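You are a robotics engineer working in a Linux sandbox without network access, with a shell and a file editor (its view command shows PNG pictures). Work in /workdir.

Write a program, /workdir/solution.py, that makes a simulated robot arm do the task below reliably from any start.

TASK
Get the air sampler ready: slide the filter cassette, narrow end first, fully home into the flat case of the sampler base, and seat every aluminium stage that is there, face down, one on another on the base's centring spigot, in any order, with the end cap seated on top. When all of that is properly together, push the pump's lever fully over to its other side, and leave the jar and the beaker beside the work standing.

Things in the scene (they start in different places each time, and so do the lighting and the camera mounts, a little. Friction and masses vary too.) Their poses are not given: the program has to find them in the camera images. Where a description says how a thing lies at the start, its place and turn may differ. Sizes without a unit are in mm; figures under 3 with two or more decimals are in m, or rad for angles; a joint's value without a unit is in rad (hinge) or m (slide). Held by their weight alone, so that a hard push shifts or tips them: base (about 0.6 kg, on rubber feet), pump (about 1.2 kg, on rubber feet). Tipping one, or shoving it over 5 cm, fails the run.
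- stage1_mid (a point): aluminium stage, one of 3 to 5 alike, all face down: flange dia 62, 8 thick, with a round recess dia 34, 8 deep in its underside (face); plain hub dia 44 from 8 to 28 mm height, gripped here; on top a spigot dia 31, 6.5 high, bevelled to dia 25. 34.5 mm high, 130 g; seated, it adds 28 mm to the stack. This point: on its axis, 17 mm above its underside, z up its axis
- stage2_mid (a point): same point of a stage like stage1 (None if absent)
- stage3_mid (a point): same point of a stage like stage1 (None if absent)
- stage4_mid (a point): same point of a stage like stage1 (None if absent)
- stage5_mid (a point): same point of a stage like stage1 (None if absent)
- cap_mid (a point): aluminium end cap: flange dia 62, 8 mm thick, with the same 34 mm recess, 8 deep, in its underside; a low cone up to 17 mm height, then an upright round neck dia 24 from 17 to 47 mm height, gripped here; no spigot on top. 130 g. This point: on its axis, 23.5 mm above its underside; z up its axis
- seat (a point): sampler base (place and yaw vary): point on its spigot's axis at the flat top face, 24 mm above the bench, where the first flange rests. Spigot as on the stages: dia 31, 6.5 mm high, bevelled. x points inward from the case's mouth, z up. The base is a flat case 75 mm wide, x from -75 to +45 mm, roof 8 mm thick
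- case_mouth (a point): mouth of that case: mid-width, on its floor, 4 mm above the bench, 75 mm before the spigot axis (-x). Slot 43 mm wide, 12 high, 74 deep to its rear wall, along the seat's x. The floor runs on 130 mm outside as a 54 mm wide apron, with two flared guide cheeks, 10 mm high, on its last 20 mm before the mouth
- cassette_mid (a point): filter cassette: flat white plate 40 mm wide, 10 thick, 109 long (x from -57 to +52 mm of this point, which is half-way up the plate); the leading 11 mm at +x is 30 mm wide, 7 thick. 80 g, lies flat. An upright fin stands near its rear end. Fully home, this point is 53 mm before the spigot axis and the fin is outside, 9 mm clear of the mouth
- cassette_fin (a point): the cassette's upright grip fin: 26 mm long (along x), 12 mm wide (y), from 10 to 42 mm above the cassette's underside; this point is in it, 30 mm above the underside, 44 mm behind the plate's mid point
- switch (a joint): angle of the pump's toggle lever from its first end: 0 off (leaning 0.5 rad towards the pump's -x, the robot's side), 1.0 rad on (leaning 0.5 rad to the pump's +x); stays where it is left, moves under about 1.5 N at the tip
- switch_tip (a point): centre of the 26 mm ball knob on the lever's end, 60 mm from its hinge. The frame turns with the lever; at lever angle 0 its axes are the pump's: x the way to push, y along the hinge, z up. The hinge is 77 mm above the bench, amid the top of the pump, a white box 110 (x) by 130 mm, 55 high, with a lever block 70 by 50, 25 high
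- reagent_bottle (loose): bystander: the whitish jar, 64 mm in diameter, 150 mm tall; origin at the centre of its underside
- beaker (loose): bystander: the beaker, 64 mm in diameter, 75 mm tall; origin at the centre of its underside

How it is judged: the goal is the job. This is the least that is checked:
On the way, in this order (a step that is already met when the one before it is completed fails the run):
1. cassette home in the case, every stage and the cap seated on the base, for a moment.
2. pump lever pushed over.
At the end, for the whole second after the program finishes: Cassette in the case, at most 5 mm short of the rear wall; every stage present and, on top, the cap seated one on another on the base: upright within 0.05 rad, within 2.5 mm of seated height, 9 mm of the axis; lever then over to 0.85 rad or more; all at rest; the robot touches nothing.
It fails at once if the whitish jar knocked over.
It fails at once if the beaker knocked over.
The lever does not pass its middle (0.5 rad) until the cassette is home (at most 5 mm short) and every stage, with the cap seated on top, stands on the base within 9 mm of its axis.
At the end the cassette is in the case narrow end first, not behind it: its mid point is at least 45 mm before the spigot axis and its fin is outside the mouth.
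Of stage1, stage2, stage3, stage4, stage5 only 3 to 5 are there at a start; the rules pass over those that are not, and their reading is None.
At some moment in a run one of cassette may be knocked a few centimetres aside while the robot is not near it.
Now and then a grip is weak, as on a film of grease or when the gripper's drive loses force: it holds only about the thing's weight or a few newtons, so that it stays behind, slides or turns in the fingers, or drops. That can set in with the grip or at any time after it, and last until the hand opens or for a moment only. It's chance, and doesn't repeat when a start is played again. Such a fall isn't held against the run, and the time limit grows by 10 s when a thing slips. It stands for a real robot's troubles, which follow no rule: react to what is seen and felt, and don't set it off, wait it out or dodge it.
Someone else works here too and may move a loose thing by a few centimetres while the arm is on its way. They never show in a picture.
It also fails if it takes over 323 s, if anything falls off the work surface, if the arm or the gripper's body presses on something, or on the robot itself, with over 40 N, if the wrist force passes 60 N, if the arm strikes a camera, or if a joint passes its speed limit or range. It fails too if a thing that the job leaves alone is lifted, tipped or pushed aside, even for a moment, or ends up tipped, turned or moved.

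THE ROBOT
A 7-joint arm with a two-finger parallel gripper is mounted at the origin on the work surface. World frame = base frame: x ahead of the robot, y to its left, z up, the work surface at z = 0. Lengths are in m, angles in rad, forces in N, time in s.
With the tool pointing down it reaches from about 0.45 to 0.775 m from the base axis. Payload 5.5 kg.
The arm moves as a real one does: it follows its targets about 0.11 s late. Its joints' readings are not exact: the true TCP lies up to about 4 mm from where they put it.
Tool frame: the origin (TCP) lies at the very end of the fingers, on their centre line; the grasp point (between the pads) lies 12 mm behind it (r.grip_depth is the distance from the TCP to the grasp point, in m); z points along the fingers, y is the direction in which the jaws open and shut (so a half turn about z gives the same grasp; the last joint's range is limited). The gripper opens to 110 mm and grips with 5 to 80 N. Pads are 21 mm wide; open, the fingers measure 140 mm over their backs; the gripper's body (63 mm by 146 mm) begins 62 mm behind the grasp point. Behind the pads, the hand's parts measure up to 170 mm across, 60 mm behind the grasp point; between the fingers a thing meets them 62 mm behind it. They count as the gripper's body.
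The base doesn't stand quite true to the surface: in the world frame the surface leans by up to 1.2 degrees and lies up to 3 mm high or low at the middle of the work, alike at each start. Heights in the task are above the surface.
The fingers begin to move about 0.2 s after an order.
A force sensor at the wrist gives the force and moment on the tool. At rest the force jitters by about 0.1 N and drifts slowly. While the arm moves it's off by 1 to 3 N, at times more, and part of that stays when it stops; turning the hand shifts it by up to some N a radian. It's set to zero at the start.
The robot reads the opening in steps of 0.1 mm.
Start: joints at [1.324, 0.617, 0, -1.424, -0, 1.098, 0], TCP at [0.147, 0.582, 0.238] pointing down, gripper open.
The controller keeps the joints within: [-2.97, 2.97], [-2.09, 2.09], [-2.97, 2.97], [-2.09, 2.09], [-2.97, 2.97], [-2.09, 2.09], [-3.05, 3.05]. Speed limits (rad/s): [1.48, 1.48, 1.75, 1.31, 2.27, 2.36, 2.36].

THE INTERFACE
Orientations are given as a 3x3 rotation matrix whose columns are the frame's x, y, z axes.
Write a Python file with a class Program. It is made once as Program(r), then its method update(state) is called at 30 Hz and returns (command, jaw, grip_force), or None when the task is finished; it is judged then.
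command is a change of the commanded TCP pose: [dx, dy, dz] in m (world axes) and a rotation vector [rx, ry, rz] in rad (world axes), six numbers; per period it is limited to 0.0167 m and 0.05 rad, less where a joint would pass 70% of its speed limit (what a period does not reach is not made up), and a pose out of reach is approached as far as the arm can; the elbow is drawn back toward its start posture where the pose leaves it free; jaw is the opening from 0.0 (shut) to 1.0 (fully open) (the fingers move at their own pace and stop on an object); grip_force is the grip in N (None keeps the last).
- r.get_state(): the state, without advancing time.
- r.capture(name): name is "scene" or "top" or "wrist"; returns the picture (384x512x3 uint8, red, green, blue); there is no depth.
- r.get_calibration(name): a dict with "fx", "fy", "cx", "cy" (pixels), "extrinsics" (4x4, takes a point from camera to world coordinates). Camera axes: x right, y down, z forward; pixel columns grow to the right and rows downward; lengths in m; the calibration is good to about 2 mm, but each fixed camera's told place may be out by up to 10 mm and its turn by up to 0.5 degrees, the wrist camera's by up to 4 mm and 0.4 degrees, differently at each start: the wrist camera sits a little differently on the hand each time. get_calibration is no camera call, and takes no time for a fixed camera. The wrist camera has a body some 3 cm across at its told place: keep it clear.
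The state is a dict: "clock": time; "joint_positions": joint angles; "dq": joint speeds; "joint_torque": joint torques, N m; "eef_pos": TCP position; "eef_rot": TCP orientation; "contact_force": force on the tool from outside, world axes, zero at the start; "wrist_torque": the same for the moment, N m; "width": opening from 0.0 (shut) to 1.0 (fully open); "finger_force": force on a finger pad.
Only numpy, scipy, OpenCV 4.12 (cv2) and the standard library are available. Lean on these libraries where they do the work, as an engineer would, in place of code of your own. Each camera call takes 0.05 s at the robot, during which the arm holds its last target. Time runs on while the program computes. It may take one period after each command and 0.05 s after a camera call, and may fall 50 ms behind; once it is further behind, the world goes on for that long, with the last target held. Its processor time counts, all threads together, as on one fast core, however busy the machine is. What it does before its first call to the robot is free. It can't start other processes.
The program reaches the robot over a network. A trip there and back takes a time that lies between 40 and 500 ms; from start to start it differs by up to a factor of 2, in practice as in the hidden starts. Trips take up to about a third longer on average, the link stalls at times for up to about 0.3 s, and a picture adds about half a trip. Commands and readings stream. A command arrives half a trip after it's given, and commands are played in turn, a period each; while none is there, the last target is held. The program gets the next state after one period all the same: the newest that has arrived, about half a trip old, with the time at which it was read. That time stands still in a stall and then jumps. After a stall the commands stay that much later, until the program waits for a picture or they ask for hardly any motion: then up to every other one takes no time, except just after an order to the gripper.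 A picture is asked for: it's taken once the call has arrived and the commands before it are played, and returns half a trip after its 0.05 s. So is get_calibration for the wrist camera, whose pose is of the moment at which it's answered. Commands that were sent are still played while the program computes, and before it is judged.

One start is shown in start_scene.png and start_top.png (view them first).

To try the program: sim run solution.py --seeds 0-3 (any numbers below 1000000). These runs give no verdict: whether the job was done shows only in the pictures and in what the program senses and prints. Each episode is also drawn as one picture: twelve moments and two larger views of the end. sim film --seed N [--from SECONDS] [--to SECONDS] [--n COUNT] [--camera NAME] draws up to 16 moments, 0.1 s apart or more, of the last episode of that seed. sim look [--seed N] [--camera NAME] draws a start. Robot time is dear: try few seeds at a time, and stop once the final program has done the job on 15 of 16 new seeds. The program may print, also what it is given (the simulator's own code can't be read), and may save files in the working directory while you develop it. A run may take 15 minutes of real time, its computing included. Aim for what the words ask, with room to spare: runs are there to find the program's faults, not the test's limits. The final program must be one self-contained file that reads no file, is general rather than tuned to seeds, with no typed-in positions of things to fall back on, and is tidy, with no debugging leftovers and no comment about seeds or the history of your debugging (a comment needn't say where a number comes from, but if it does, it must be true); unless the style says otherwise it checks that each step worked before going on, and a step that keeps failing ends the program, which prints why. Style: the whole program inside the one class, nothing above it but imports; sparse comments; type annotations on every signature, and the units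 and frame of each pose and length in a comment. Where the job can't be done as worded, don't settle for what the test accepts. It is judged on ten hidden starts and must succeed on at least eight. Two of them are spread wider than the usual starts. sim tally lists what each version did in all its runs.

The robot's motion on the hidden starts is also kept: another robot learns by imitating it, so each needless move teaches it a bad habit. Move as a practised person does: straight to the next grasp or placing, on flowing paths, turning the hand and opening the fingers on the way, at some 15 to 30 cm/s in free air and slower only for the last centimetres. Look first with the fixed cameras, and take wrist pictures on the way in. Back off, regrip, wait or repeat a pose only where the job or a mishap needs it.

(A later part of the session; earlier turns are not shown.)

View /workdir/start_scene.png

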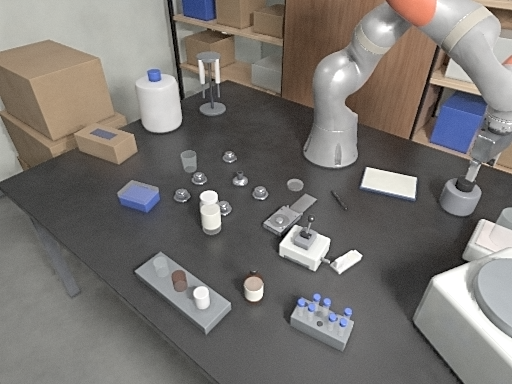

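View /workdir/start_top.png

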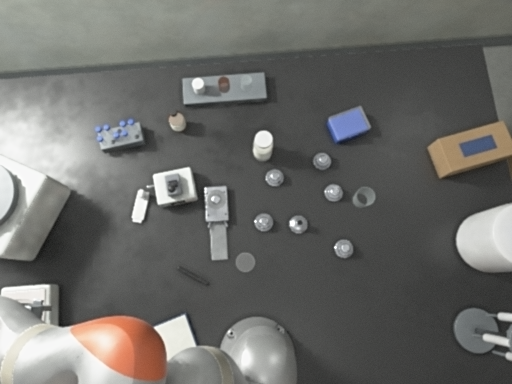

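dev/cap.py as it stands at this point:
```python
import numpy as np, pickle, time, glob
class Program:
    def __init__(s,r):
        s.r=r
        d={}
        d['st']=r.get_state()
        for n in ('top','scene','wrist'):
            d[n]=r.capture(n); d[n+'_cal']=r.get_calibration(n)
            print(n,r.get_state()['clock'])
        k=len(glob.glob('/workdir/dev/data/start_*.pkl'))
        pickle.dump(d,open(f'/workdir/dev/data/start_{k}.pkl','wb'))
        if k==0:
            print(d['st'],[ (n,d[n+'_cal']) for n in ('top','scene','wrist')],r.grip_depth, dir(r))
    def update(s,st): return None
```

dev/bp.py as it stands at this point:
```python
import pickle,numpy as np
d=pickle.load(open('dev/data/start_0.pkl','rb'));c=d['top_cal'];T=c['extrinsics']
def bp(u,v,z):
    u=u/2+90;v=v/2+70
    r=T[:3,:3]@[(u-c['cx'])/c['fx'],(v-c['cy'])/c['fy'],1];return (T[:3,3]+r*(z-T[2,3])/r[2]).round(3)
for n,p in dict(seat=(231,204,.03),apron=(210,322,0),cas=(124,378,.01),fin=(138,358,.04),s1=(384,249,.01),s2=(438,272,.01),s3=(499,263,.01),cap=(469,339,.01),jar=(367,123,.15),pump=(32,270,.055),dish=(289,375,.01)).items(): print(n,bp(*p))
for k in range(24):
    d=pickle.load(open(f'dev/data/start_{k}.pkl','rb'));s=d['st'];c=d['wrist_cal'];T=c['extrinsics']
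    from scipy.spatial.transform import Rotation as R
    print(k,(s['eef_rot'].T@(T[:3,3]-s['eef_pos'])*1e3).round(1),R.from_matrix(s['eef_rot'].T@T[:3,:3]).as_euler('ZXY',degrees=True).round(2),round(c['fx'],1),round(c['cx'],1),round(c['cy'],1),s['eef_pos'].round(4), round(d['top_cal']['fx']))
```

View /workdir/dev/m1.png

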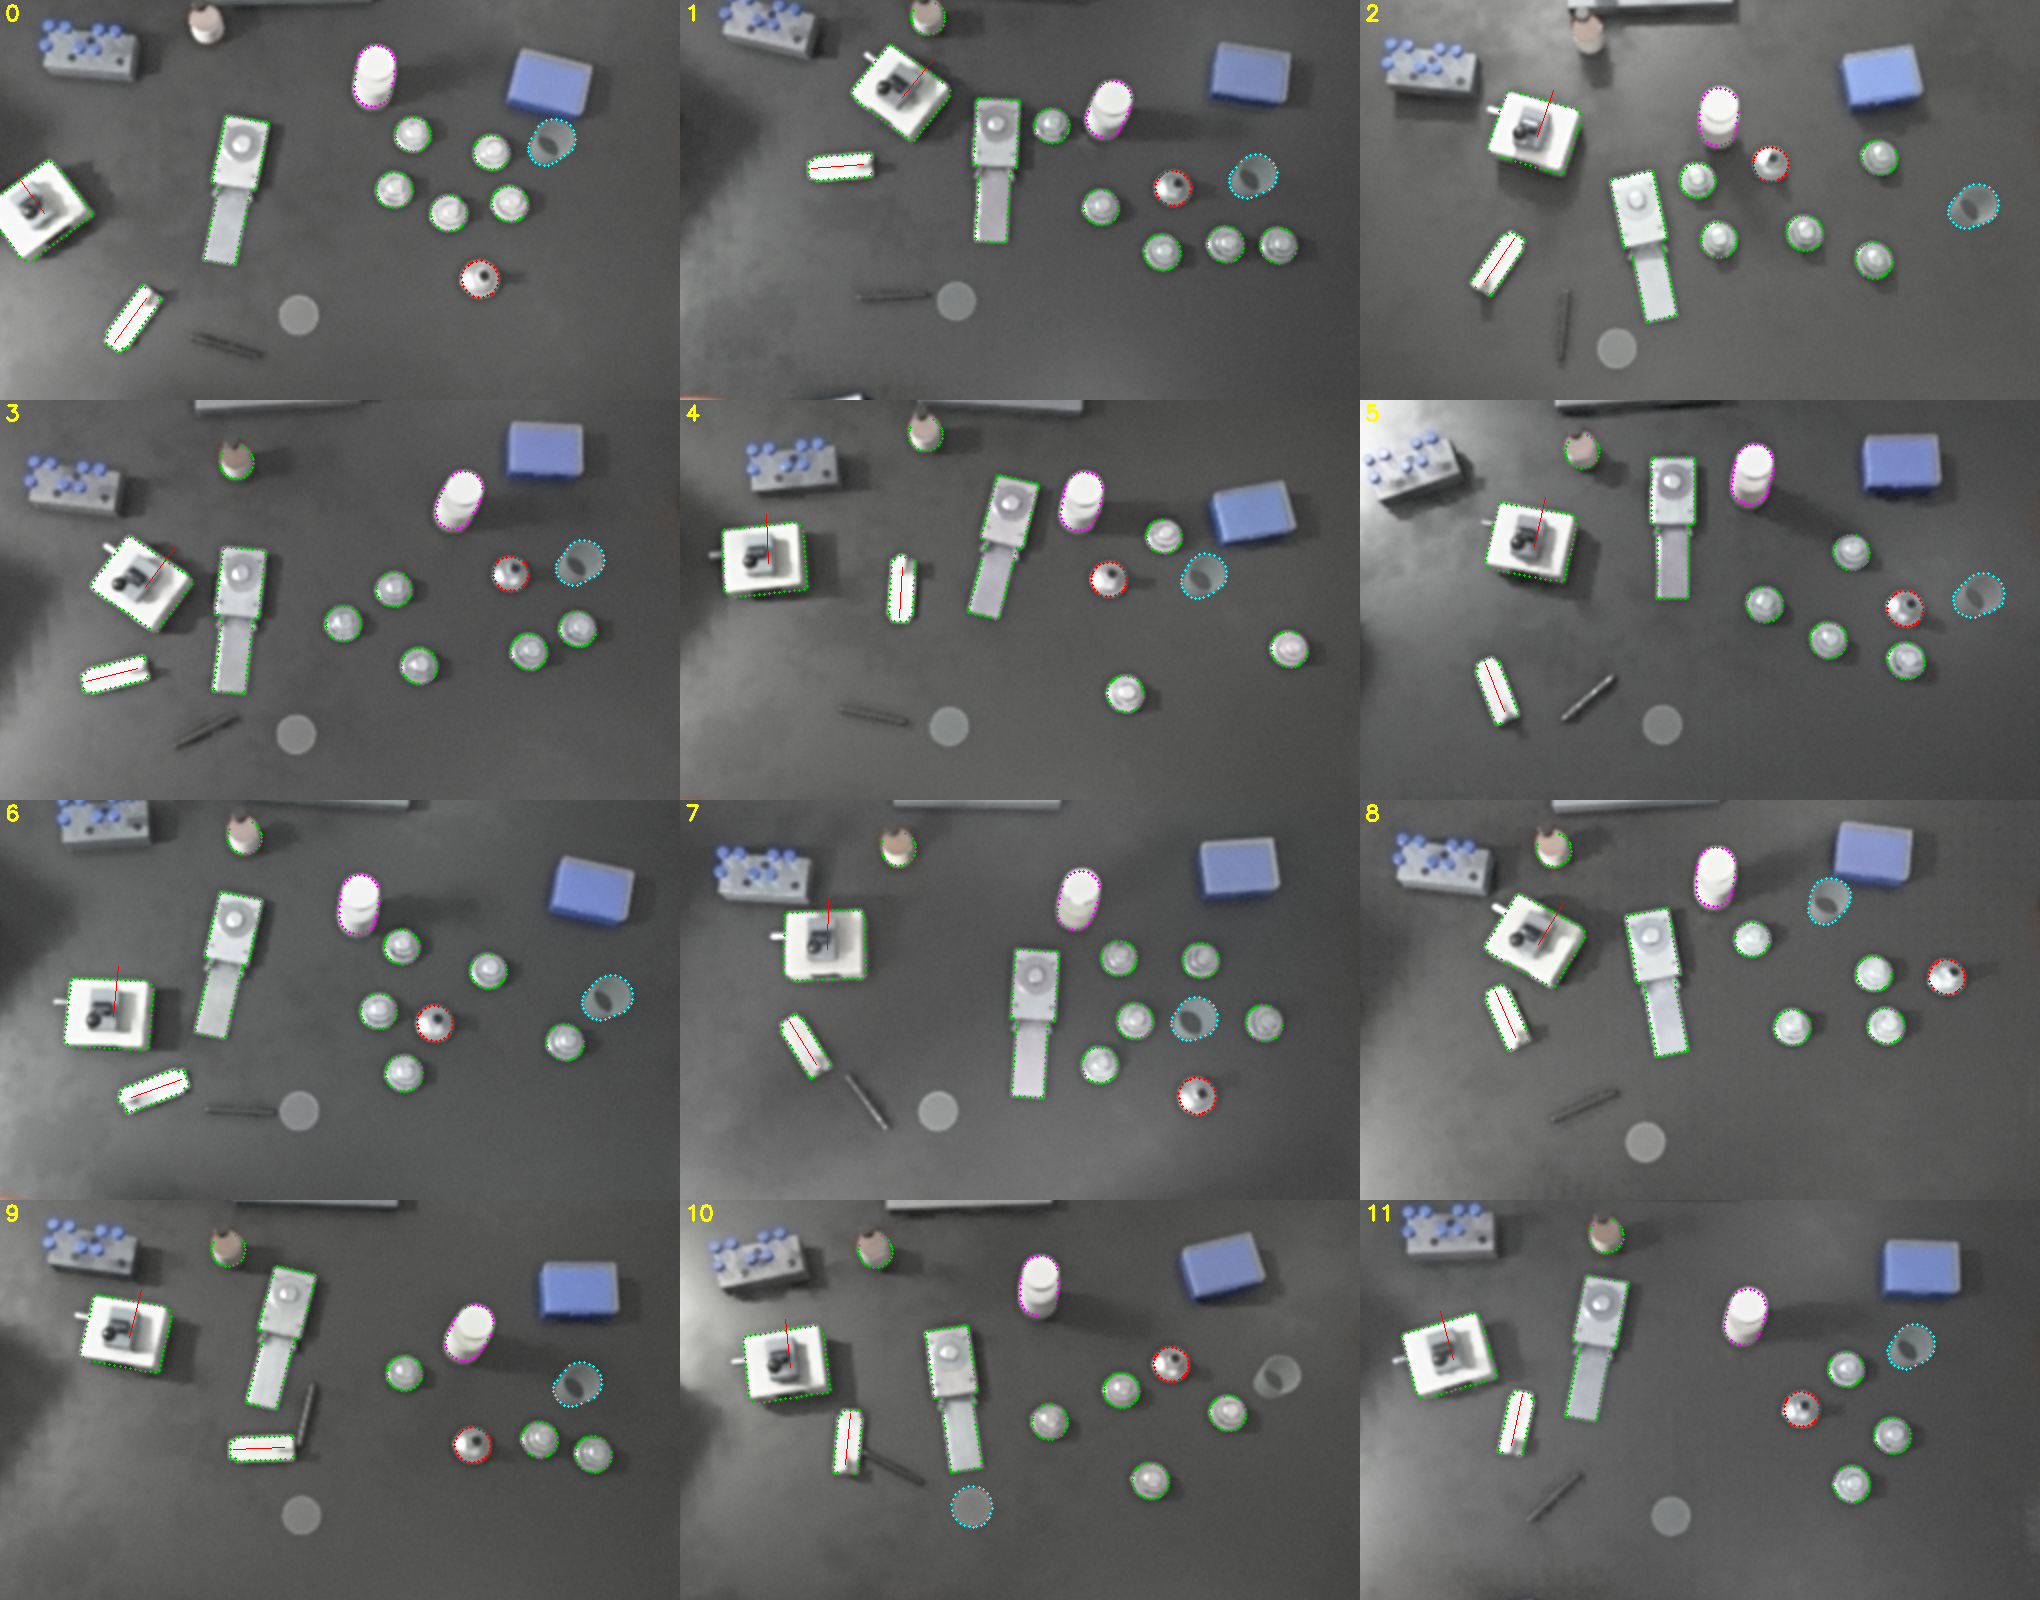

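```bash
cd /workdir; cat > solution.py <<'E'
from collections import Counter
from collections.abc import Callable, Iterator, Sequence
from dataclasses import dataclass, replace
from itertools import product
from operator import itemgetter
from typing import Any

import cv2
import numpy as np
from scipy.ndimage import convolve1d
from scipy.optimize import least_squares
from scipy.spatial import ConvexHull, cKDTree
from scipy.spatial.transform import Rotation


class Program:
    """Assembles the air sampler and switches its pump on.

    Lengths are in m, angles in rad, forces in N, time in s. The bench frame is the world frame,
    levelled to the bench with z = 0 on its surface. A pose is [x, y, z, yaw, pitch] in the bench
    frame. A thing's origin is on its underside: on the axis of round things, the pump and the
    base's spigot, and under the cassette's fin. The hand's origin is the TCP, with x towards the
    wrist camera and z up the fingers. The steps are generators that yield one hand pose a period.
    """

    PERIOD = 1 / 30
    BENCH_LEAN = (-0.009, 0.003, 0.0)  # rotation vector, world frame
    BENCH_RISE = 0.0058  # world z of the bench's plane at the robot's axis

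    # The arm
    SHOULDER_HEIGHT, UPPER_ARM, FOREARM, WRIST_TO_TCP = 0.36, 0.42, 0.40, 0.284
    SPAN_MIN, SPAN_MAX = 0.418, 0.805  # shoulder to wrist
    TWIST_MAX = 2.88  # of the last joint
    JOINT_SPEEDS = 0.58 * np.array([1.48, 1.48, 1.31, 2.36])  # joints 1, 2, 4 and 7
    TOOL_IN_HAND = np.diag([-1.0, 1.0, -1.0])
    FULL_OPENING, FINGER_HALF_WIDTH = 0.11, 0.0105
    FAST, NEAR, SLOW = 0.28, 0.16, 0.05  # m/s
    ACCELERATION, TURN_SPEED = 0.8, 1.35
    CLEARANCE = 0.02

    # The things, each in its own frame
    SEAT, STAGE_RISE, SPIGOT, JET_RING, BORE = 0.024, 0.028, 0.0065, 0.008, 0.009
    TOP = {"stage": 0.0345, "cap": 0.047, "cassette": 0.042}
    GRIP_HEIGHT = {"stage": 0.015, "cap": 0.025, "cassette": 0.021}  # of the TCP
    GRIP_WIDTH = {"stage": 0.044, "cap": 0.024, "cassette": 0.012}
    OPENING = {"stage": 0.066, "cap": 0.05, "cassette": 0.04}
    GRIP_FORCE = {"stage": 12.0, "cap": 12.0, "cassette": 25.0}
    LIGHT_GRIP = 7.0  # lets the cassette yield in the fingers
    SCREWS = np.array(list(product((-0.0542, 0.0232), (-0.0299, 0.0299), (0.0243,))))
    FLOOR, MOUTH, FIN_HOME, NOSE = 0.004, -0.075, -0.097, 0.096
    HINGE, LEVER, KNOB, THROW = 0.077, 0.06, 0.013, 0.5
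    OUTLINE_HEIGHT = {"stage": 0.008, "cap": 0.008, "cassette": 0.008, "base": 0.014, "pump": 0.05,
                      "jar": 0.1, "beaker": 0.04}
    WORK_CENTRE, WORK_RADIUS = np.array([0.45, 0.0, 0.0, 0.0, 0.0]), 0.6  # the area searched, bench frame
    TRIES = 4

    class Mishap(Exception):
        """A step went wrong and may be tried again."""

    class Slip(Mishap):
        """The thing left the fingers."""

    class Failure(Exception):
        """The job cannot go on."""

    @dataclass(eq=False)
    class Part:
        kind: str
        pose: np.ndarray

    @dataclass
    class View:
        """A picture and its camera. Points are in m in the bench frame, pixels are (column, row)."""
        rgb: np.ndarray
        grey: np.ndarray
        clear: np.ndarray  # 1 where nothing known is in the way
        focal: np.ndarray
        centre: np.ndarray
        camera: np.ndarray  # 4x4, camera to bench

        def project(self, points: np.ndarray) -> np.ndarray:
            local = (points - self.camera[:3, 3]) @ self.camera[:3, :3]
            return local[..., :2] / np.maximum(local[..., 2:], 1e-3) * self.focal + self.centre

        def cast(self, pixels: np.ndarray, z: float) -> np.ndarray:
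            rays = np.insert((pixels - self.centre) / self.focal, 2, 1.0, axis=-1) @ self.camera[:3, :3].T
            return self.camera[:3, 3] + rays * (z - self.camera[2, 3]) / rays[..., 2:]

        def pixel_size(self, z: float) -> float:
            return (self.camera[2, 3] - z) / self.focal[0]

        @staticmethod
        def sample(image: np.ndarray, pixels: np.ndarray) -> np.ndarray:
            grid = pixels.reshape(len(pixels), -1, 2).astype(np.float32)
            return cv2.remap(image, grid, None, cv2.INTER_LINEAR).reshape(pixels.shape[:-1])

    def __init__(self, r: Any) -> None:
        cv2.setNumThreads(1)
        self.robot = r
        self.shapes = self.make_shapes()
        self.bench = self.frame(Rotation.from_rotvec(self.BENCH_LEAN).as_matrix(),
                                np.array([0, 0, self.BENCH_RISE]))  # bench to world
        self.state = r.get_state()
        self.sent = self.hand_frame()  # the commanded hand, 4x4, hand to bench
        self.hand = self.measured_pose()
        self.opening, self.grip_force = self.FULL_OPENING, self.LIGHT_GRIP
        self.lens = r.get_calibration("wrist")
        self.mount = np.linalg.inv(self.bench @ self.sent) @ self.lens["extrinsics"]  # camera to hand
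        self.top_error = np.zeros(5)  # added to poses from the top camera, bench frame
        self.base = self.pump = np.zeros(5)
        self.cassette = self.Part("cassette", np.zeros(5))
        self.cassette_home = self.switched_on = self.stack_in_doubt = False
        self.bystanders: list[Program.Part] = []
        self.loose: list[Program.Part] = []
        self.stack: list[Program.Part] = []
        self.held: Program.Part | None = None  # its pose is where it was picked up
        self.grasp = self.hand  # the hand's pose at that moment
        self.held_width = 0.0
        self.script = self.job()

    def update(self, state: dict) -> tuple[np.ndarray, float, float] | None:
        self.state = state
        try:
            self.hand = next(self.script)
        except StopIteration:
            return None
        except self.Failure as why:
            print(f"Stopped: {why}")
            return None
        target = self.frame(self.rotation(self.hand), self.hand[:3])
        shift = target[:3, 3] - self.sent[:3, 3]
        turn = Rotation.from_matrix(target[:3, :3] @ self.sent[:3, :3].T).as_rotvec()
        self.sent = target
        command = np.concatenate([self.bench[:3, :3] @ shift, self.bench[:3, :3] @ turn])
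        return command, self.opening / self.FULL_OPENING, self.grip_force

    # ------------------------------------------------------------------ the job

    def job(self) -> Iterator[np.ndarray]:
        self.align_wrist_camera()
        self.read_scene()
        setbacks: Counter = Counter()
        while not self.switched_on:
            if self.stack_in_doubt:
                step = self.inspect_stack
            elif not self.cassette_home:
                step = self.insert_cassette
            elif self.loose:
                step = self.stack_part
            else:
                step = self.switch_on
            try:
                yield from step()
            except self.Mishap as why:
                print(f"{step.__name__}: {why}")
                key = step.__name__, len(self.stack)
                setbacks[key] += 1
                if setbacks[key] >= self.TRIES:
                    raise self.Failure(f"{step.__name__} failed {self.TRIES} times: {why}") from why
                yield from self.free_hand()
        print(f"Done: cassette home, {len(self.stack) - 1} stages and the cap seated, pump on")

    def insert_cassette(self) -> Iterator[np.ndarray]:
        part = self.cassette
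        grasp = self.cassette_grasp()
        lookout = self.reachable(self.offset(grasp, 0.15 * grasp[4], 0, 0.075))
        yield from self.travel(lookout, self.OPENING["cassette"])
        view = yield from self.look()
        if not self.in_slot(part.pose):
            pose, score = self.locate(view, "cassette", part.pose, 0.11, np.arange(0, 2 * np.pi, 0.17))
            if score < 0.7:
                yield from self.look_round()
                raise self.Mishap("the cassette was not where it was expected")
            part.pose = pose
        yield from self.pick(part, self.cassette_grasp())
        if self.in_slot(part.pose):
            fin = self.relative(part.pose, self.base)
        else:
            fin = yield from self.lay_on_apron()
        yield from self.slide_home(fin)
        lookout = self.offset(self.base, self.FIN_HOME + 0.01, 0, 0.095)
        lookout[4] = self.least_lean(lookout)
        yield from self.travel(self.facing(lookout))
        self.check_cassette((yield from self.look()))

    def cassette_grasp(self) -> np.ndarray:
        """Hand pose on the fin, leaning as much as it takes to reach the apron too."""
        on_apron = self.offset(self.base, self.MOUTH - self.NOSE - 0.012, 0, 0.05)
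        grasp = self.facing(self.offset(self.cassette.pose, 0, 0, self.GRIP_HEIGHT["cassette"]))
        wanted = self.least_lean(on_apron)
        leans = sorted(np.arange(-0.3, 0.5, 0.01), key=lambda lean: abs(lean - wanted))
        for lean in leans:
            grasp[4] = lean
            if self.span(np.array([grasp, self.offset(grasp, 0, 0, 0.04)])).min() >= self.SPAN_MIN:
                break
        return grasp

    def in_slot(self, pose: np.ndarray) -> bool:
        """Whether the cassette at pose lies on the apron with its nose in the mouth."""
        x, y, _, yaw, _ = self.relative(pose, self.base)
        return abs(y) < 0.004 and abs(yaw) < 0.06 and self.MOUTH - self.NOSE < x < self.FIN_HOME + 0.01

    def lay_on_apron(self) -> Iterator[np.ndarray]:
        """Sets the held cassette down before the mouth; returns its pose in the base's frame."""
        start = self.MOUTH - self.NOSE - 0.006
        lean = max(self.hand[4], self.least_lean(self.offset(self.base, start - 0.006, 0, 0.05)))
        lookouts = [self.reachable(self.facing(self.offset(self.base, start + 0.01 + 0.13 * lean, y, z, lean)))
                    for y, z in product((-0.065, 0.065), (0.085, 0.11, 0.135))]
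        yield from self.travel(self.best_of(np.array(lookouts)[:, None]))
        view = yield from self.look()
        carried = self.held_cassette(view)
        self.find_base(self.blank(view, self.shapes["cassette"], carried))

        # The nose lands first if it hangs low; the apron then turns the cassette level in the fingers.
        droop = max(carried[4], 0.0)
        pivot = self.transform(self.hand, np.array([0, 0, 0.011]))
        arm = self.rotation(carried).T @ (pivot - self.transform(carried, np.array([self.NOSE, 0, 0])))
        poses = []
        for pitch in np.linspace(droop, 0, 2 + int(droop / 0.15)):
            nose = self.offset(self.base, start + self.NOSE, 0, self.FLOOR + 0.0015, pitch)
            pose = self.hand.copy()
            pose[3] += self.wrap(self.base[3] - carried[3])
            pose[:3] = self.transform(nose, arm) - self.rotation(pose) @ [0, 0, 0.011]
            poses.append(pose)
        above = self.offset(poses[0], 0, 0, 0.035)
        yield from self.move([above, poses[0]] if droop > 0.03 else [above, poses[-1]], [self.NEAR, 0.1])
        self.grip_force = self.LIGHT_GRIP
        if droop > 0.03:
            yield from self.move(poses[1:], [self.SLOW] * (len(poses) - 1))
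        yield from self.touch_down(0.005)
        return np.array([start, 0, self.FLOOR, 0, 0])

    def slide_home(self, fin: np.ndarray) -> Iterator[np.ndarray]:
        """Pushes the held cassette from fin (its pose in the base's frame) to the rear wall."""
        self.grip_force = self.LIGHT_GRIP
        push = self.transform(self.base, np.array([self.FIN_HOME - 0.0003 - fin[0], 0, 0])) - self.base[:3]
        end = self.hand + [*push, 0, 0]
        self.cassette.pose = self.offset(self.base, self.FIN_HOME, 0, self.FLOOR)
        try:
            yield from self.move([self.hand + 0.9 * (end - self.hand), end], [0.08, 0.025], limit=9.0)
        except self.Mishap as why:
            print(f"slide_home: {why}")
            yield from self.move([self.measured_pose()], [self.SLOW], limit=np.inf)
        yield from self.release()

    def check_cassette(self, view: View) -> None:
        self.find_base(view)
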